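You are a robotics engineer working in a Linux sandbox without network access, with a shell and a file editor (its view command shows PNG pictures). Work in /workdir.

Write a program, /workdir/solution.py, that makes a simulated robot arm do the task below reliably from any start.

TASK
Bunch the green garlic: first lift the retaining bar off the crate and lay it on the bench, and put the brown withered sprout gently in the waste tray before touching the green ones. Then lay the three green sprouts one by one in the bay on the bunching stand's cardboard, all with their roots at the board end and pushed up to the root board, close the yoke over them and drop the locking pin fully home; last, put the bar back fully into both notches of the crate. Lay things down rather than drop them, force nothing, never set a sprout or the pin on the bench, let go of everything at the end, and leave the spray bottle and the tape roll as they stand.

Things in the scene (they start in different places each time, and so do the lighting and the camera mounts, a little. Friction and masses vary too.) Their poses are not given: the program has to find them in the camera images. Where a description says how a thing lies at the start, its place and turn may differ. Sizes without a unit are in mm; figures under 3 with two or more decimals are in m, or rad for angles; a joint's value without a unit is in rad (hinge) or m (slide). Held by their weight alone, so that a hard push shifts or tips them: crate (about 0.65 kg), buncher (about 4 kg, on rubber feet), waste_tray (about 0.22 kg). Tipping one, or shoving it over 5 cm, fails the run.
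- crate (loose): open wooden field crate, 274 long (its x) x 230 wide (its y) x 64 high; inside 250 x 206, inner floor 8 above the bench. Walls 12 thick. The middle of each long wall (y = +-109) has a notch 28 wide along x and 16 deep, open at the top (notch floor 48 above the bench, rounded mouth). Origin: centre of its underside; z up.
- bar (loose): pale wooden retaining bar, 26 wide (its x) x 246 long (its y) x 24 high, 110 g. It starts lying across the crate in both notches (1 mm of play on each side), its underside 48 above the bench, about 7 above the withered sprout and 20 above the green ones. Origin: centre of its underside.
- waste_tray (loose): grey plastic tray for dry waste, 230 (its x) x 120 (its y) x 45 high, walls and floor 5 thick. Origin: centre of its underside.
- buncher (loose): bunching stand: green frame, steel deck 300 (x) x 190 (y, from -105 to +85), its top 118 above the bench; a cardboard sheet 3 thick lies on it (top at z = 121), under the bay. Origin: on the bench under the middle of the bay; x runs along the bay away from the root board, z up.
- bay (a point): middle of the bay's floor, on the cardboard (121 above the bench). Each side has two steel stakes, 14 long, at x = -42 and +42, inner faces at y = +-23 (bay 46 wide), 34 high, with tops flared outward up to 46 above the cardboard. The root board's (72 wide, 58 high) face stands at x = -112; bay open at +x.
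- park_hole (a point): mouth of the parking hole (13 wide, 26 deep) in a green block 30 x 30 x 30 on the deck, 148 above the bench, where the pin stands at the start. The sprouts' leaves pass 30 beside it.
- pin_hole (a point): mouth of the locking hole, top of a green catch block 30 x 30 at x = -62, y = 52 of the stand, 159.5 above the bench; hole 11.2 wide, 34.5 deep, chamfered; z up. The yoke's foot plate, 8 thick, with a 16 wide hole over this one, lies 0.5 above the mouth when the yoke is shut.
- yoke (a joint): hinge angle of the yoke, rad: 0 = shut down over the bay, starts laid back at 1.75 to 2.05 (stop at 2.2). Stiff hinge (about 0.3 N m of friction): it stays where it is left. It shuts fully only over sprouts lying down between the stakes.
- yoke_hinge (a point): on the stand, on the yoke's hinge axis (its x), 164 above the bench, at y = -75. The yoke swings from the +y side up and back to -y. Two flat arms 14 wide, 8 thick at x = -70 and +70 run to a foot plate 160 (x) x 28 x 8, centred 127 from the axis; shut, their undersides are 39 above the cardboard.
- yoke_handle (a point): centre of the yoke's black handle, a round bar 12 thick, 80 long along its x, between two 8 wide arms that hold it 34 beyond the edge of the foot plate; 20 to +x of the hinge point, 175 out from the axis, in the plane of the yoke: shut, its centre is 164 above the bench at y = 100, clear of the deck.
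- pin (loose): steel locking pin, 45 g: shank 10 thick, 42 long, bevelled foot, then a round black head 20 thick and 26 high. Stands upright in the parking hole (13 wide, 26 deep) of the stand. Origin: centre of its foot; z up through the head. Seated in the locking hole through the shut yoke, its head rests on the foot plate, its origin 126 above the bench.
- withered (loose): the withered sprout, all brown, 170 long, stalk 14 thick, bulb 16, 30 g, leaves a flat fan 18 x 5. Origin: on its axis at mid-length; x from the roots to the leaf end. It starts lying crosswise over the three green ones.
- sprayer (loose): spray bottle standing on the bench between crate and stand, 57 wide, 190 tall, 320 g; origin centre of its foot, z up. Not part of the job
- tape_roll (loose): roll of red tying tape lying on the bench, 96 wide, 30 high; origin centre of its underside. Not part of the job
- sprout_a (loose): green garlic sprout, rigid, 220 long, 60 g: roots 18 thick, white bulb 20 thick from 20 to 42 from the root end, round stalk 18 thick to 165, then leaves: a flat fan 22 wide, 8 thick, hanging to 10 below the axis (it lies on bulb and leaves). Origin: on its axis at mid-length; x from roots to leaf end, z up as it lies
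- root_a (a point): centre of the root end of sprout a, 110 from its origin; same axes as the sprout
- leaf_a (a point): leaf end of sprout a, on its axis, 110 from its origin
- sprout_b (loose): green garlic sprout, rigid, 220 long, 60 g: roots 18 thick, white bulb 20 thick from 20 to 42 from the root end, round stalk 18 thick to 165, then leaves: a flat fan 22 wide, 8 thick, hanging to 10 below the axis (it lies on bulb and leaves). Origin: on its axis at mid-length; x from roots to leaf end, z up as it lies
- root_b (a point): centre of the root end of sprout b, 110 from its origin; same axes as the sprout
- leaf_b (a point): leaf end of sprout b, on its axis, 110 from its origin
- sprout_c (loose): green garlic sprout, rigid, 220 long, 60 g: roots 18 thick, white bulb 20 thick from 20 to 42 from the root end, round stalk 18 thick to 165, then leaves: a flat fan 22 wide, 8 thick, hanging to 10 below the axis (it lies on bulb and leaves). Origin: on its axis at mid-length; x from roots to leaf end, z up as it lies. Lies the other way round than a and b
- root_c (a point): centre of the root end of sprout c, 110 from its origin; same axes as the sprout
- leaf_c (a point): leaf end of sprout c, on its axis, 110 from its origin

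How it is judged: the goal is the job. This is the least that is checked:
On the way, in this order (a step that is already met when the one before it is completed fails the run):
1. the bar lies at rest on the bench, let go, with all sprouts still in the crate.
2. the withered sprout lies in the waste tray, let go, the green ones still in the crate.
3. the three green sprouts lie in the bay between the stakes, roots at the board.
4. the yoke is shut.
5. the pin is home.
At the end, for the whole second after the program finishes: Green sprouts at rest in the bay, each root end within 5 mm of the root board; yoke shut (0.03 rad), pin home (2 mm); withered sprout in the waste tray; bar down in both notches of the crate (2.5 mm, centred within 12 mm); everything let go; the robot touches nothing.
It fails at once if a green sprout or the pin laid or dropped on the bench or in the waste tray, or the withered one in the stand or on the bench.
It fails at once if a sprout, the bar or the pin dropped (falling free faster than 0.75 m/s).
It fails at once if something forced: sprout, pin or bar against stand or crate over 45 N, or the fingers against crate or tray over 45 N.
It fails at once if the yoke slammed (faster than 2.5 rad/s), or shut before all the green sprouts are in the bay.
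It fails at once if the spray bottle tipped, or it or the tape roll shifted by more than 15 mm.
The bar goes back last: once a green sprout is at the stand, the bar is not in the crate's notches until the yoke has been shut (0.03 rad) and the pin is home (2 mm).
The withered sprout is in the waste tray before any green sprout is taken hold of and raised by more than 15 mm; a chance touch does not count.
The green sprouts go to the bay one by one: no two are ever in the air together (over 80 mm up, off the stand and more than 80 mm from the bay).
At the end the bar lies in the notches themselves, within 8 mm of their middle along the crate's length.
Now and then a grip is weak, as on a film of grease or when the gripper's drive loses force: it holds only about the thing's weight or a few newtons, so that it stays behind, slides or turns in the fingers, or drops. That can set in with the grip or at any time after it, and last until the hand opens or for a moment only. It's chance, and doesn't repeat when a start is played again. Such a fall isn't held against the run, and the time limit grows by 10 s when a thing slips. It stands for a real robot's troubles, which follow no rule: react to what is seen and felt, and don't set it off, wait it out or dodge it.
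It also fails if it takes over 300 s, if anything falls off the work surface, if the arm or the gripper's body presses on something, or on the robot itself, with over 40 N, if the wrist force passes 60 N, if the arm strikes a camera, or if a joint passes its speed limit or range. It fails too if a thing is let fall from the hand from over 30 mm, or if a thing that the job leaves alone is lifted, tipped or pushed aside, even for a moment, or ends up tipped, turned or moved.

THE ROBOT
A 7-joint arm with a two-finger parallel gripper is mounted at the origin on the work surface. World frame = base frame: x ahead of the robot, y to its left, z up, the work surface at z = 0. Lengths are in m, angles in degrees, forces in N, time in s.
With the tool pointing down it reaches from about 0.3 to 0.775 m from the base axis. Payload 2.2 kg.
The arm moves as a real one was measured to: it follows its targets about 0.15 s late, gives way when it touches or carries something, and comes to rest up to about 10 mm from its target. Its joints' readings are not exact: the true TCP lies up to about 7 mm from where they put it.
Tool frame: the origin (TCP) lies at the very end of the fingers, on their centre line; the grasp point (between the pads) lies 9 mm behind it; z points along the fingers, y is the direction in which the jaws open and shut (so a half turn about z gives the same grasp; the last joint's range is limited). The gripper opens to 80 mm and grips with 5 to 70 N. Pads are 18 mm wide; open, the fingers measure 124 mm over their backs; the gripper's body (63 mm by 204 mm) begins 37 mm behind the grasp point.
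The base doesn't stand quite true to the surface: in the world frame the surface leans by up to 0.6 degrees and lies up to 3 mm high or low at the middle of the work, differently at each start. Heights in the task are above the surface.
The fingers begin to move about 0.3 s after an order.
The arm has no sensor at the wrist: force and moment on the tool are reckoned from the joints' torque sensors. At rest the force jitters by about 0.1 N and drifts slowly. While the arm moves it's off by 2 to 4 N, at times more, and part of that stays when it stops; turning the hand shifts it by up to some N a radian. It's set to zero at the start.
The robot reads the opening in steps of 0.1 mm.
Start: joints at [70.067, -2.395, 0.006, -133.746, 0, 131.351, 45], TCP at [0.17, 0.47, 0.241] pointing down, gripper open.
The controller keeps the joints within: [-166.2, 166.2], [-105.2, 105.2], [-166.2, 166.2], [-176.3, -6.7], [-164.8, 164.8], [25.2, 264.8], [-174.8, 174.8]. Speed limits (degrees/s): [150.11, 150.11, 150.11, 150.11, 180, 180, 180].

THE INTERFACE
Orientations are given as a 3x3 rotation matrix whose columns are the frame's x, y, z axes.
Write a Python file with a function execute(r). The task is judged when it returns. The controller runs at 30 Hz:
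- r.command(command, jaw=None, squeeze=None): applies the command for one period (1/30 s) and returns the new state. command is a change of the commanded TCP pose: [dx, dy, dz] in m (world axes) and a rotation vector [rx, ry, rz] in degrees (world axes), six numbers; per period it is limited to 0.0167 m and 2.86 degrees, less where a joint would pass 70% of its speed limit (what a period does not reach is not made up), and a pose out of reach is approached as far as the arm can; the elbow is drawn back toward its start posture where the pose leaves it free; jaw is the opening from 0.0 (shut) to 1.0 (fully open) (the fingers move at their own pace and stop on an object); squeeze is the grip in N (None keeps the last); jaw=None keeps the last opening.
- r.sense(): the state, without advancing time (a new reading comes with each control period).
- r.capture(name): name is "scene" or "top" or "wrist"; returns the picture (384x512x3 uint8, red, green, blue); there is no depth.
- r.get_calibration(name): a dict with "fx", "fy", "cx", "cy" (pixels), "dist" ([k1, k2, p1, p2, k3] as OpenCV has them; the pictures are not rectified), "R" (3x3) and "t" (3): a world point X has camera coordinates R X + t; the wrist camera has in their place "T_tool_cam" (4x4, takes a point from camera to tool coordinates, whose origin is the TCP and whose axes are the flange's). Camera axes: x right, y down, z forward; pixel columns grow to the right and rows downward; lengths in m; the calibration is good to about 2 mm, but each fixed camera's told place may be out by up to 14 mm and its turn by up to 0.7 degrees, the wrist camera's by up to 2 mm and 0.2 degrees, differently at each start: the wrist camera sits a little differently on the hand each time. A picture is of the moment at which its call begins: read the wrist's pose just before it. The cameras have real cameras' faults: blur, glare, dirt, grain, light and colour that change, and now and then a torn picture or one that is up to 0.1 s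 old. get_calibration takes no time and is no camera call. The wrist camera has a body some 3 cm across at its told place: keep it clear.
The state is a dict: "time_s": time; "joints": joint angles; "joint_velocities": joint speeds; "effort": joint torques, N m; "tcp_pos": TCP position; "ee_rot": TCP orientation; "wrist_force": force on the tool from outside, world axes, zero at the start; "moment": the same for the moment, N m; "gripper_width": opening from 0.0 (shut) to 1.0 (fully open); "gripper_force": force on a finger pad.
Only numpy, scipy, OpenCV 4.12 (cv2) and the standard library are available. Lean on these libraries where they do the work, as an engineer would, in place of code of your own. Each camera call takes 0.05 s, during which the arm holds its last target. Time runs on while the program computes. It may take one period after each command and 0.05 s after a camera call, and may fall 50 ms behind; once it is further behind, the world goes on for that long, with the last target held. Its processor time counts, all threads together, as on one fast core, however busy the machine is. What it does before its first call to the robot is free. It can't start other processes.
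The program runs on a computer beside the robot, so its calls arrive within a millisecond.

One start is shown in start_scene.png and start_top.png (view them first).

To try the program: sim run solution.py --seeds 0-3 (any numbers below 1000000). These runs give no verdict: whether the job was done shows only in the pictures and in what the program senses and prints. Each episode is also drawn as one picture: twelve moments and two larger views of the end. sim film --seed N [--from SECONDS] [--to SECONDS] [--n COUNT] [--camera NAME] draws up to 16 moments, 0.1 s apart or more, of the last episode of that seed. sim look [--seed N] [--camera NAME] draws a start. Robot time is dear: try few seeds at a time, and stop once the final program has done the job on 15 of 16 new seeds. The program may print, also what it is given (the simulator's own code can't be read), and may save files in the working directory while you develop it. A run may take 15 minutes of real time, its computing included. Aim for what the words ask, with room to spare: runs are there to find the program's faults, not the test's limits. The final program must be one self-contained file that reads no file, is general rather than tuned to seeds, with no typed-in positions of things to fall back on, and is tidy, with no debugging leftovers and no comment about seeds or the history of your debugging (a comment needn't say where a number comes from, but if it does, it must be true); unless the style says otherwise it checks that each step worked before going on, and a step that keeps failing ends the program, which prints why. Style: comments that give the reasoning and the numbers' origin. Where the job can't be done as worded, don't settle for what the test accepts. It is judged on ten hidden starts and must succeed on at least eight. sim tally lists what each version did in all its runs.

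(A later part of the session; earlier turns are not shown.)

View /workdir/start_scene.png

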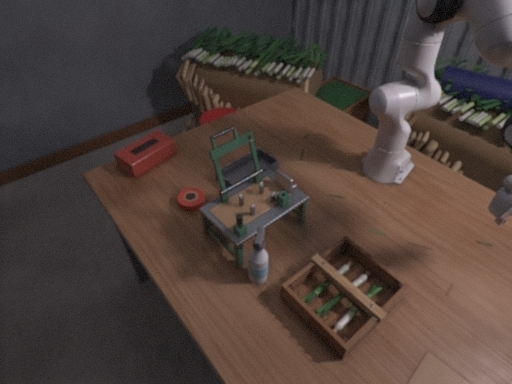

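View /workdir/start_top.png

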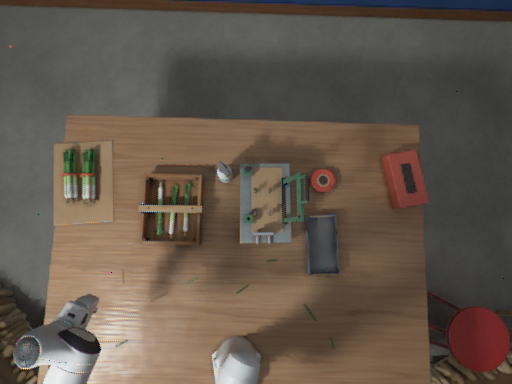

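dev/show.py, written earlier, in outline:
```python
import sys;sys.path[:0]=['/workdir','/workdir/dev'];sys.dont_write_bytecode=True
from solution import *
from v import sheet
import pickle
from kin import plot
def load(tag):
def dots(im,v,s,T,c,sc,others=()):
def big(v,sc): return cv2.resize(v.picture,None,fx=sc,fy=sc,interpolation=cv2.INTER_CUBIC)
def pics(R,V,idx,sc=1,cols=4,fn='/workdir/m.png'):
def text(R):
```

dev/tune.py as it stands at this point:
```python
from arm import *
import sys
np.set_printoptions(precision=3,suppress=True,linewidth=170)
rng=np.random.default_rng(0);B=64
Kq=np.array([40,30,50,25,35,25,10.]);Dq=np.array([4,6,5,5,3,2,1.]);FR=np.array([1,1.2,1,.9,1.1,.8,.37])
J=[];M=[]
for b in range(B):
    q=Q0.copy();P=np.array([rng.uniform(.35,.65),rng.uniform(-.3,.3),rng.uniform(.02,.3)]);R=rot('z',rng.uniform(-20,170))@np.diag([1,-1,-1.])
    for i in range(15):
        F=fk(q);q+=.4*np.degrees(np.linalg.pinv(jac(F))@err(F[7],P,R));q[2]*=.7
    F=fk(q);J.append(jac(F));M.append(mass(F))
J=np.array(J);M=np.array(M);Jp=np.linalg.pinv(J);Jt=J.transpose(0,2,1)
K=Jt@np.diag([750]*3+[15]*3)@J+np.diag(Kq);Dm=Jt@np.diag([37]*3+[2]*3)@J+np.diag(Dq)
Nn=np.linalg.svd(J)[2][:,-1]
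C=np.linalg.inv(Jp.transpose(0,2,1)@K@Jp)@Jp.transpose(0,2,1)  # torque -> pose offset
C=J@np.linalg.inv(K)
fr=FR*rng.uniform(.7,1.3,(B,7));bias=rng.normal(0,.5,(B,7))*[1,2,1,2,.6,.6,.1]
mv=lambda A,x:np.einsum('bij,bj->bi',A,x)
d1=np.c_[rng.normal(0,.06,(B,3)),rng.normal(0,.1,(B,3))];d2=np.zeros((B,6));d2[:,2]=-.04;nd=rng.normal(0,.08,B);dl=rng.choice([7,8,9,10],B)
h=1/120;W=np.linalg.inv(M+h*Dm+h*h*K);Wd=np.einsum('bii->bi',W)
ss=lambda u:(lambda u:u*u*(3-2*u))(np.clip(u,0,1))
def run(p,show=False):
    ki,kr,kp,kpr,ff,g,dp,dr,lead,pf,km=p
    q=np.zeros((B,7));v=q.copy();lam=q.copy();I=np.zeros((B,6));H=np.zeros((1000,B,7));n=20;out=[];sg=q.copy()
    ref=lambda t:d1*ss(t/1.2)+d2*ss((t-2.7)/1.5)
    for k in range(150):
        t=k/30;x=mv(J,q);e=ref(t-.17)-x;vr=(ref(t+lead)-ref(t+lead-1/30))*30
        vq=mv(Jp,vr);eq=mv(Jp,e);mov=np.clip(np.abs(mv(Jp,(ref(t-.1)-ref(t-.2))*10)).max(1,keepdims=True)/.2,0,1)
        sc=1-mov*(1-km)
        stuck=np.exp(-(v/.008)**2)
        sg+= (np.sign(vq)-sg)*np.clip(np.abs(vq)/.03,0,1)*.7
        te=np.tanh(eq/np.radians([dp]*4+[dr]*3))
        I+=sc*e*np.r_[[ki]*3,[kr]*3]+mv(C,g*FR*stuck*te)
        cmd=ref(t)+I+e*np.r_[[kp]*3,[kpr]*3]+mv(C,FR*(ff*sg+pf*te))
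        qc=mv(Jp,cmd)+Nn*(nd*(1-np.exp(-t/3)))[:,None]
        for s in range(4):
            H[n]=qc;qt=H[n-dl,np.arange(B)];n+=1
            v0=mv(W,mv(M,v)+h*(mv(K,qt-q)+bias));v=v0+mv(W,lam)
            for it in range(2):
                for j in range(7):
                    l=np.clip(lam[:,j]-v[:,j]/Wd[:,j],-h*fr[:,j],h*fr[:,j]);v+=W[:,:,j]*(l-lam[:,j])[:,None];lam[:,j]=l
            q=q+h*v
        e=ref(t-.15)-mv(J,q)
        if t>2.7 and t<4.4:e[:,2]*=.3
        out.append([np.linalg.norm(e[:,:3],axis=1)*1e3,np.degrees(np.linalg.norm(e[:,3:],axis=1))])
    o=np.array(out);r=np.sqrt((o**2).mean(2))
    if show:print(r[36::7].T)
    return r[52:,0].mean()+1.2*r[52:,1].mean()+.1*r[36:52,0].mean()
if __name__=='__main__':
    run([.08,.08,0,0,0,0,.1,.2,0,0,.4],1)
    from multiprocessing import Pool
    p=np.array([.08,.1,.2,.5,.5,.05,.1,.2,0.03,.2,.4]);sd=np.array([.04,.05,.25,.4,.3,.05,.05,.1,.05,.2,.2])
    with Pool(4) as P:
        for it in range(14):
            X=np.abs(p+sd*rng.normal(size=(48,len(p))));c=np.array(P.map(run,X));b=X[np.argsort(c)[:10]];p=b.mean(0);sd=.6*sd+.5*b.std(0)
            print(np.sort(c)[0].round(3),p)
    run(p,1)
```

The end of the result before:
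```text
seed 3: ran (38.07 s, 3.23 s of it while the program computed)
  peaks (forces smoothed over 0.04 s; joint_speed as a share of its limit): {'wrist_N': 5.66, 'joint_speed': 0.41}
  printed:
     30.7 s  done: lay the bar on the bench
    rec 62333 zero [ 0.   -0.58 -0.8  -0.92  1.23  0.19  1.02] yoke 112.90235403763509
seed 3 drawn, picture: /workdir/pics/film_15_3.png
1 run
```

```bash
cd /workdir; python3 dev/show.py 62333 t; python3 dev/show.py 62333 p 0 12; python3 dev/show.py 62333 c 15 38
```

View /workdir/m.png

View /workdir/m2.png

```text
   0.7   fit survey #1 q=0.78 d=[-1.4 -0.5  0.3  0.  -0.  -0. ] p=[0.1 1.5 0.3]
   3.7   fit survey #2 q=0.60 d=[ 1.5 -2.4  1.7 -1.5 -1.2 -0.5] p=[580.7 195.7   1.7]
   6.6   fit survey #3 q=0.62 d=[ 3.  -2.3  4.5 -1.2 -0.6  1. ] p=[ 598.8 -177.8    4.5]
   6.6   fit survey #3 q=0.61 d=[ 1.9  0.8 -2.4 -1.  -0.8 -0.1] p=[573.7 193.2  -2.4]
   9.5   fit survey #4 q=0.63 d=[-2.  -0.9 -2.9 -0.9  0.2  0.1] p=[ 581.8 -177.7   -2.9]
  12.0   fit survey #5 q=0.53 d=[-0.   1.5 -4.6 -1.1 -0.  -0.1] p=[ 578.9 -176.    -4.6]
  14.3   fit survey #6 q=0.64 d=[-0.2 -0.9  1.7 -0.7 -0.8  0. ] p=[ 590.6 -177.7    1.7]
  14.3   fit survey #6 q=0.56 d=[-4.   3.3 -9.  -1.3 -0.4  1.4] p=[563.8 193.2  -9. ]
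  17.3   fit survey #7 q=0.65 d=[ 1.2 -3.   3.6 -1.9 -0.7  0. ] p=[ 594.8 -177.9    3.6]
  17.3   fit see_yoke #7 q=0.64 d=[-0.1  0.6 -0.1 -0.1 -0.   0. ] p=[ 576.6 -247.6  164.7]
  17.3   fit find #7 q=0.62 d=[-0.2  4.1 -0.8  0.  -0.  -0.1] p=[ 496.9 -360.5   -1.1]
  17.3   fit find #7 q=0.46 d=[ 0.7 -2.4  1.6  0.   0.   4.3] p=[659.2   6.2   1.6]
  17.6     choose move the arm n=1 room=100.0/15 cpu=0.02 2
  21.7   fit take_bar #8 q=0.69 d=[-1.2 -1.3 -1.6  0.   0.2  0.3] p=[572.1 195.5  46. ]
  24.6 grip 0.7s (26, 35) None w=25.6 stand[-48.3 365.8  57. ] crate[-1.1 -1.2 55.9]
  25.7     choose lay the bar down n=28 room=34.0/25 cpu=0.04 (-190, 180)
  25.7     choose move the arm n=1 room=35.9/15 cpu=0.02 2
  29.0 touch 1.2s (array([-0., -0., -1.]), 22) True w=25.6 stand[-252.8  527.8   10.2] crate[-188.7  180.3    9.4]
  30.7     choose move the arm n=1 room=76.3/15 cpu=0.01 2
  32.7   fit see_crate #9 q=0.52 d=[ 0.3  0.9  1.4  0.  -0.   0.2] p=[574.1 195.9   1. ]
  32.7     choose move the arm n=1 room=100.0/15 cpu=0.00 2
  34.4   fit see_crate #10 q=0.39 d=[ 0.3  0.4 -0.  -0.1 -0.1  0. ] p=[574.4 196.4   1. ]
  34.4     choose move the arm n=1 room=91.1/15 cpu=0.01 2
  36.7   fit see_crate #11 q=0.49 d=[-0.   0.3  0.5 -0.2 -0.1 -0.1] p=[574.3 196.7   1.5]
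settles [0.9 0.9 0.9 0.7 0.5 0.9 0.9 1.2 0.5 0.6 0.2]
```

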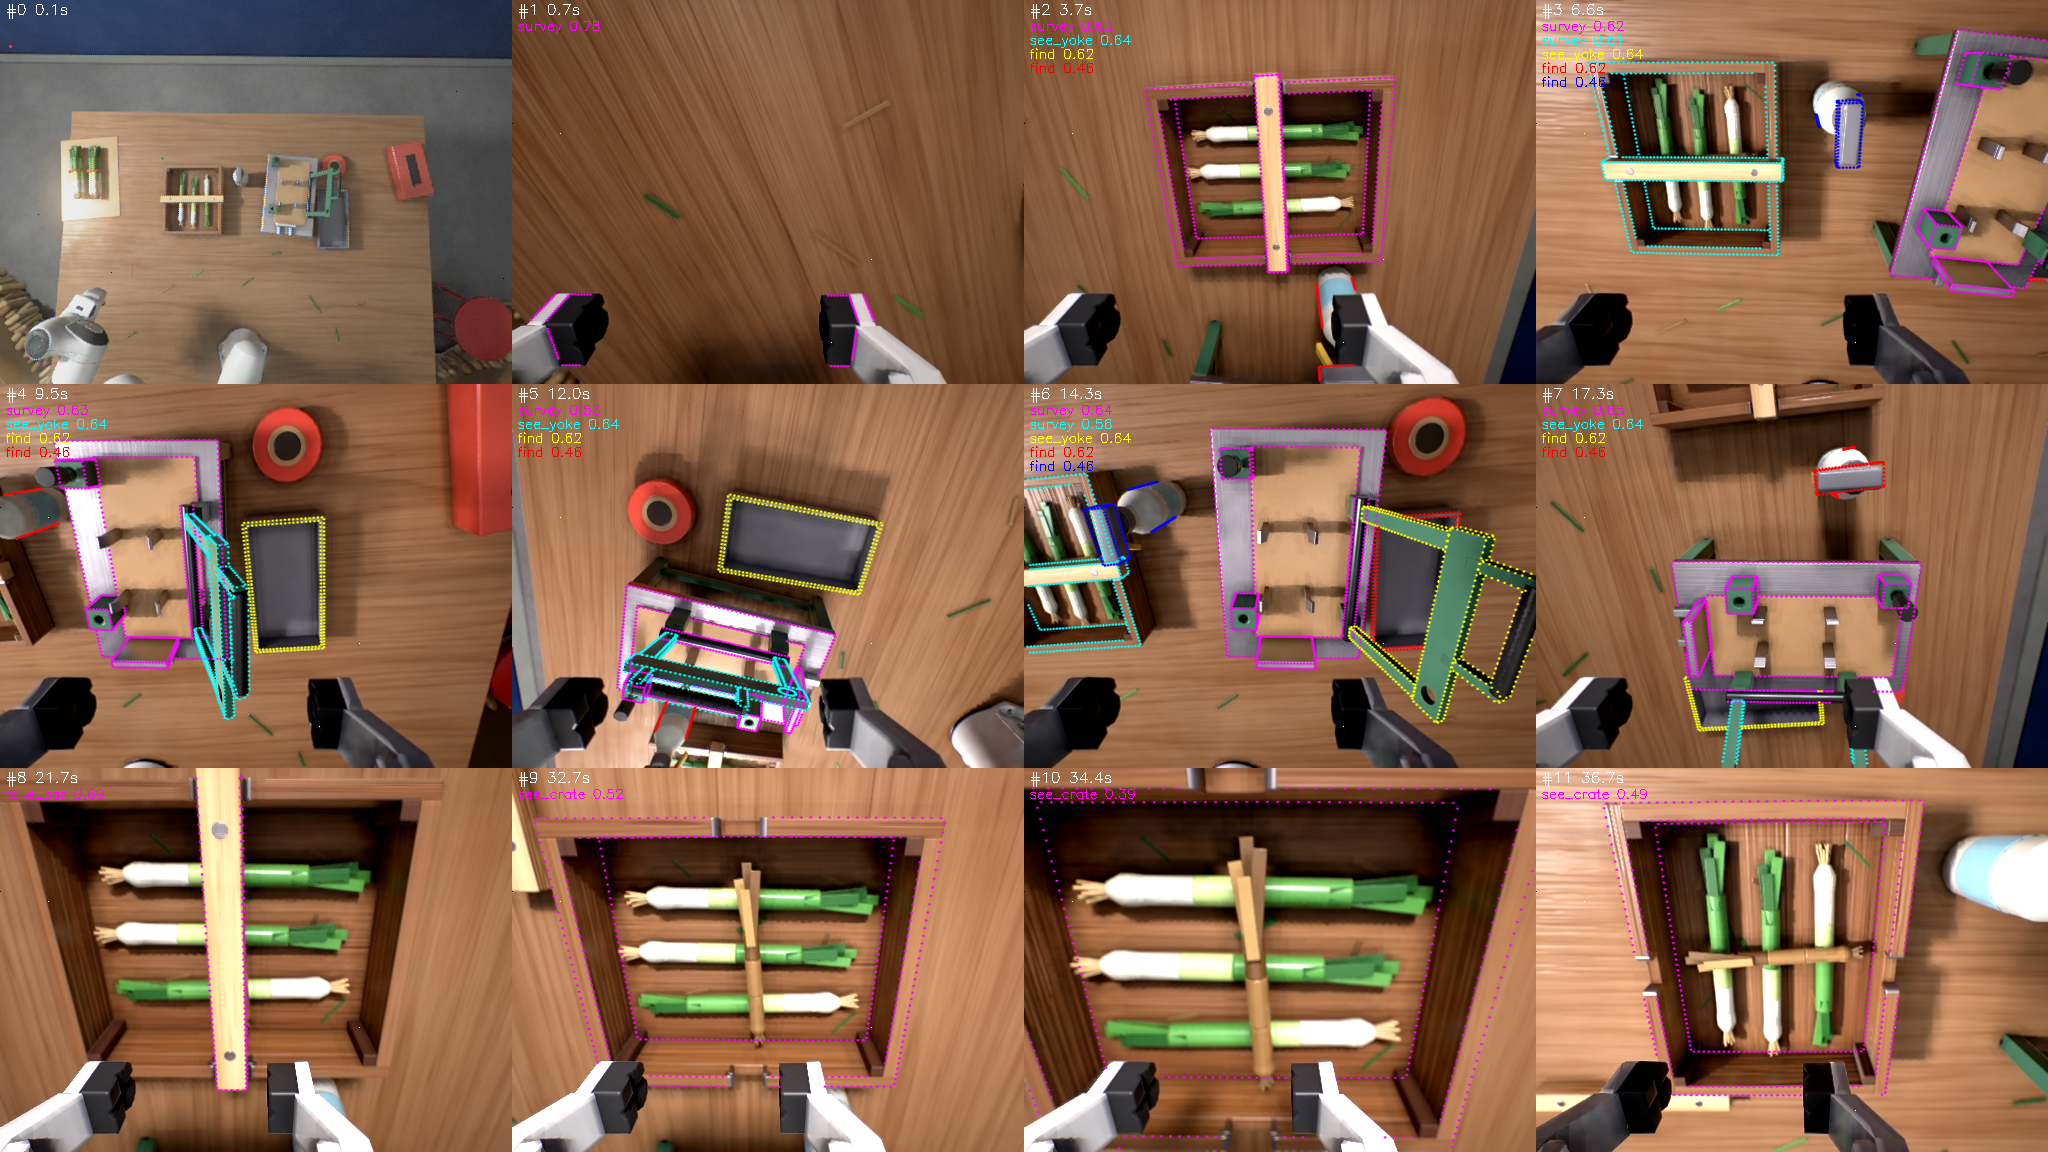

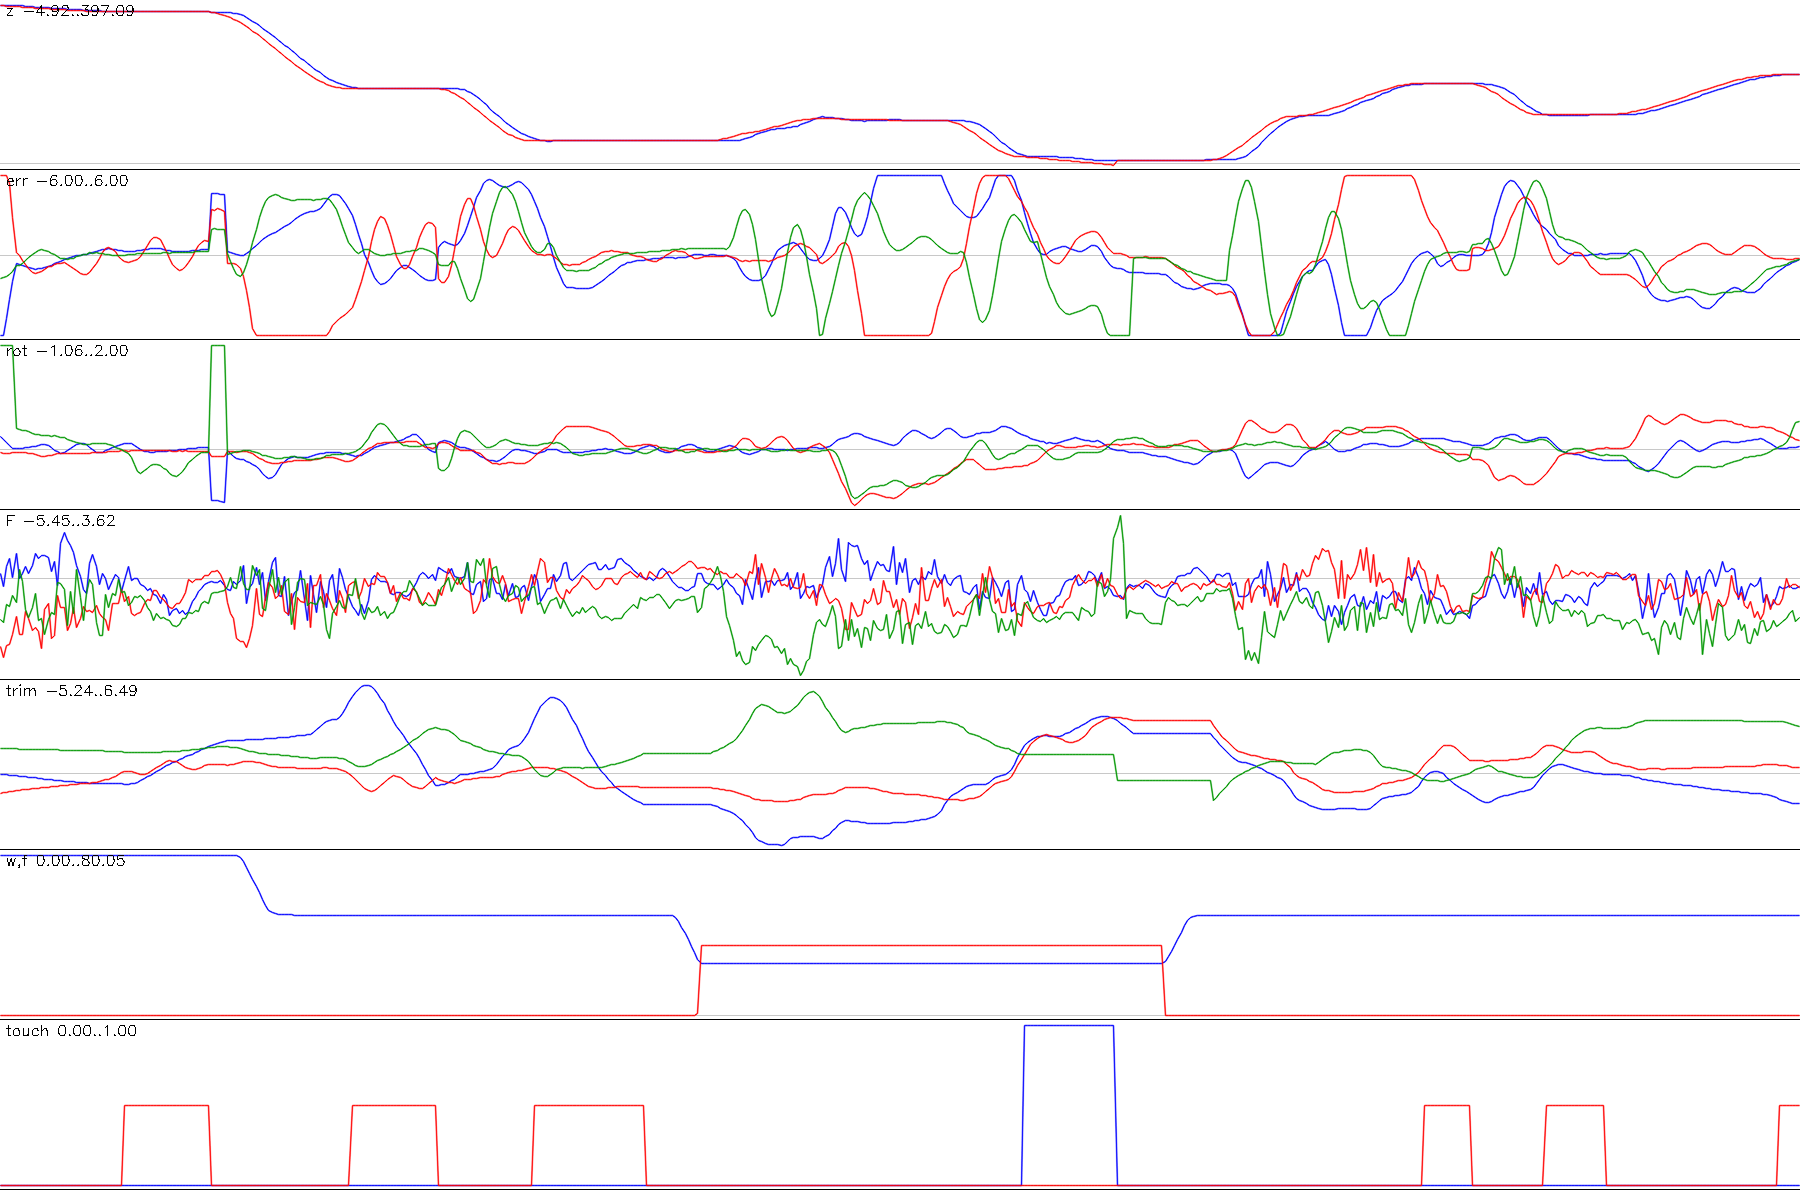

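```bash
cd /workdir/dev; python3 - <<'E'
s=open('tune.py').read()
s=s.replace("fr=FR*rng.uniform(.7,1.3,(B,7))","fr=FR*rng.uniform(.7,1.3,(B,7));fr[:,[0,2]]*=rng.uniform(.2,1,(B,1))")
s=s.replace("nd=rng.normal(0,.08,B)","nd=rng.normal(0,.15,B);DD=J@np.linalg.inv(K)@Dm@Jp;MMm=J@np.linalg.inv(K)@M@Jp")
s=s.replace("rng.normal(0,.06,(B,3))","rng.normal(0,.08,(B,3))").replace("d2[:,2]=-.04","d2[:,2]=rng.choice([-.08,.08],B)").replace("(t-2.7)/1.5","(t-2.7)/1.0")
s=s.replace("ki,kr,kp,kpr,ff,g,dp,dr,lead,pf,km=p","ki,kr,kp,kpr,ff,g,dp,dr,kd,pf,km,f13,fd=p;lead=0;FR=np.array([f13,1.2,f13,.9,1.1,.8,.37])")
s=s.replace("cmd=ref(t)+I","ev=(ref(t-.15)-ref(t-.15-1/30))*30-mv(J,v)\n        cmd=fd*(mv(DD,vr)-.09*vr)+kd*ev*[1,1,1,0,0,0]+ref(t)+I")
s=s.replace("e=ref(t-.15)-mv(J,q)","e=ref(t-.135)-mv(J,q)").replace("if t>2.7 and t<4.4:e[:,2]*=.3","if t>2.7 and t<3.9:e[:,2]*=.3")
s=s.replace("run([.08,.08,0,0,0,0,.1,.2,0,0,.4],1)","run([.11,.11,.35,.7,0,.11,.27,.37,0,.35,.1,1,0],1)")
s=s.replace("p=np.array([.08,.1,.2,.5,.5,.05,.1,.2,0.03,.2,.4]);sd=np.array([.04,.05,.25,.4,.3,.05,.05,.1,.05,.2,.2])","p=np.array([.11,.11,.35,.7,.2,.11,.27,.37,0.03,.35,.2,.6,.7]);sd=np.array([.03,.04,.2,.3,.3,.04,.07,.1,.04,.2,.15,.3,.4])").replace("range(14)","range(25)")
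s=s.replace("+.1*r[36:52,0].mean()","+.2*r[:52,0].mean()")
open('tune.py','w').write(s)
E
OMP_NUM_THREADS=1 python3 tune.py | (head -2; tail -6); cat > a13.py <<'E'
from show import *
R,V=load(62333);C=R['job']['crate']
def flat(v,T,z,xr,yr,k=5):
    gx,gy=np.meshgrid(np.arange(*xr,1/k),np.arange(yr[1],yr[0],-1/k));im=cv2.remap(v.picture,v.project(apply(T,np.dstack([gx,gy,gx*0+z]))).astype(np.float32),None,cv2.INTER_CUBIC)
    for x in range(xr[0],xr[1],20): cv2.line(im,((x-xr[0])*k,0),((x-xr[0])*k,10),(255,255,0));cv2.putText(im,str(x),((x-xr[0])*k,22),0,.4,(255,255,0))
    for y in range(yr[0],yr[1],20): cv2.putText(im,'-- '+str(y),(0,(yr[1]-y)*k+4),0,.4,(255,255,0))
    return im
if __name__=='__main__': sheet([flat(V[i],C@at(yaw=90),35,(-100,100),(-40,40)) for i in (9,10,11)]+[flat(V[9],C,20,(-100,100),(-40,40))],'../m.png',2)
E
python3 a13.py
```

View /workdir/m.png

```text
[[2.219 1.648 1.369 0.767 0.552 0.465 0.433 0.297 2.108 2.227 1.416 1.147 1.206 1.009 0.63  0.458 0.399]
 [0.491 0.286 0.145 0.118 0.12  0.111 0.103 0.089 0.385 0.406 0.41  0.342 0.236 0.156 0.097 0.074 0.071]]
1.186 [0.23  0.067 0.711 0.156 0.219 0.166 0.295 0.767 0.093 0.504 0.689 0.231 0.564]
1.195 [0.224 0.066 0.746 0.082 0.223 0.16  0.291 0.821 0.093 0.501 0.719 0.314 0.637]
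1.197 [0.236 0.064 0.735 0.098 0.255 0.156 0.305 0.812 0.093 0.487 0.741 0.3   0.661]
1.174 [0.228 0.067 0.701 0.11  0.248 0.159 0.331 0.779 0.094 0.473 0.832 0.277 0.68 ]
[[1.15  1.701 1.132 0.588 0.473 0.446 0.398 0.257 1.762 0.749 0.516 0.41  1.286 0.826 0.559 0.41  0.347]
 [0.273 0.194 0.169 0.191 0.176 0.153 0.129 0.108 0.382 0.424 0.279 0.29  0.181 0.137 0.132 0.109 0.088]]
```

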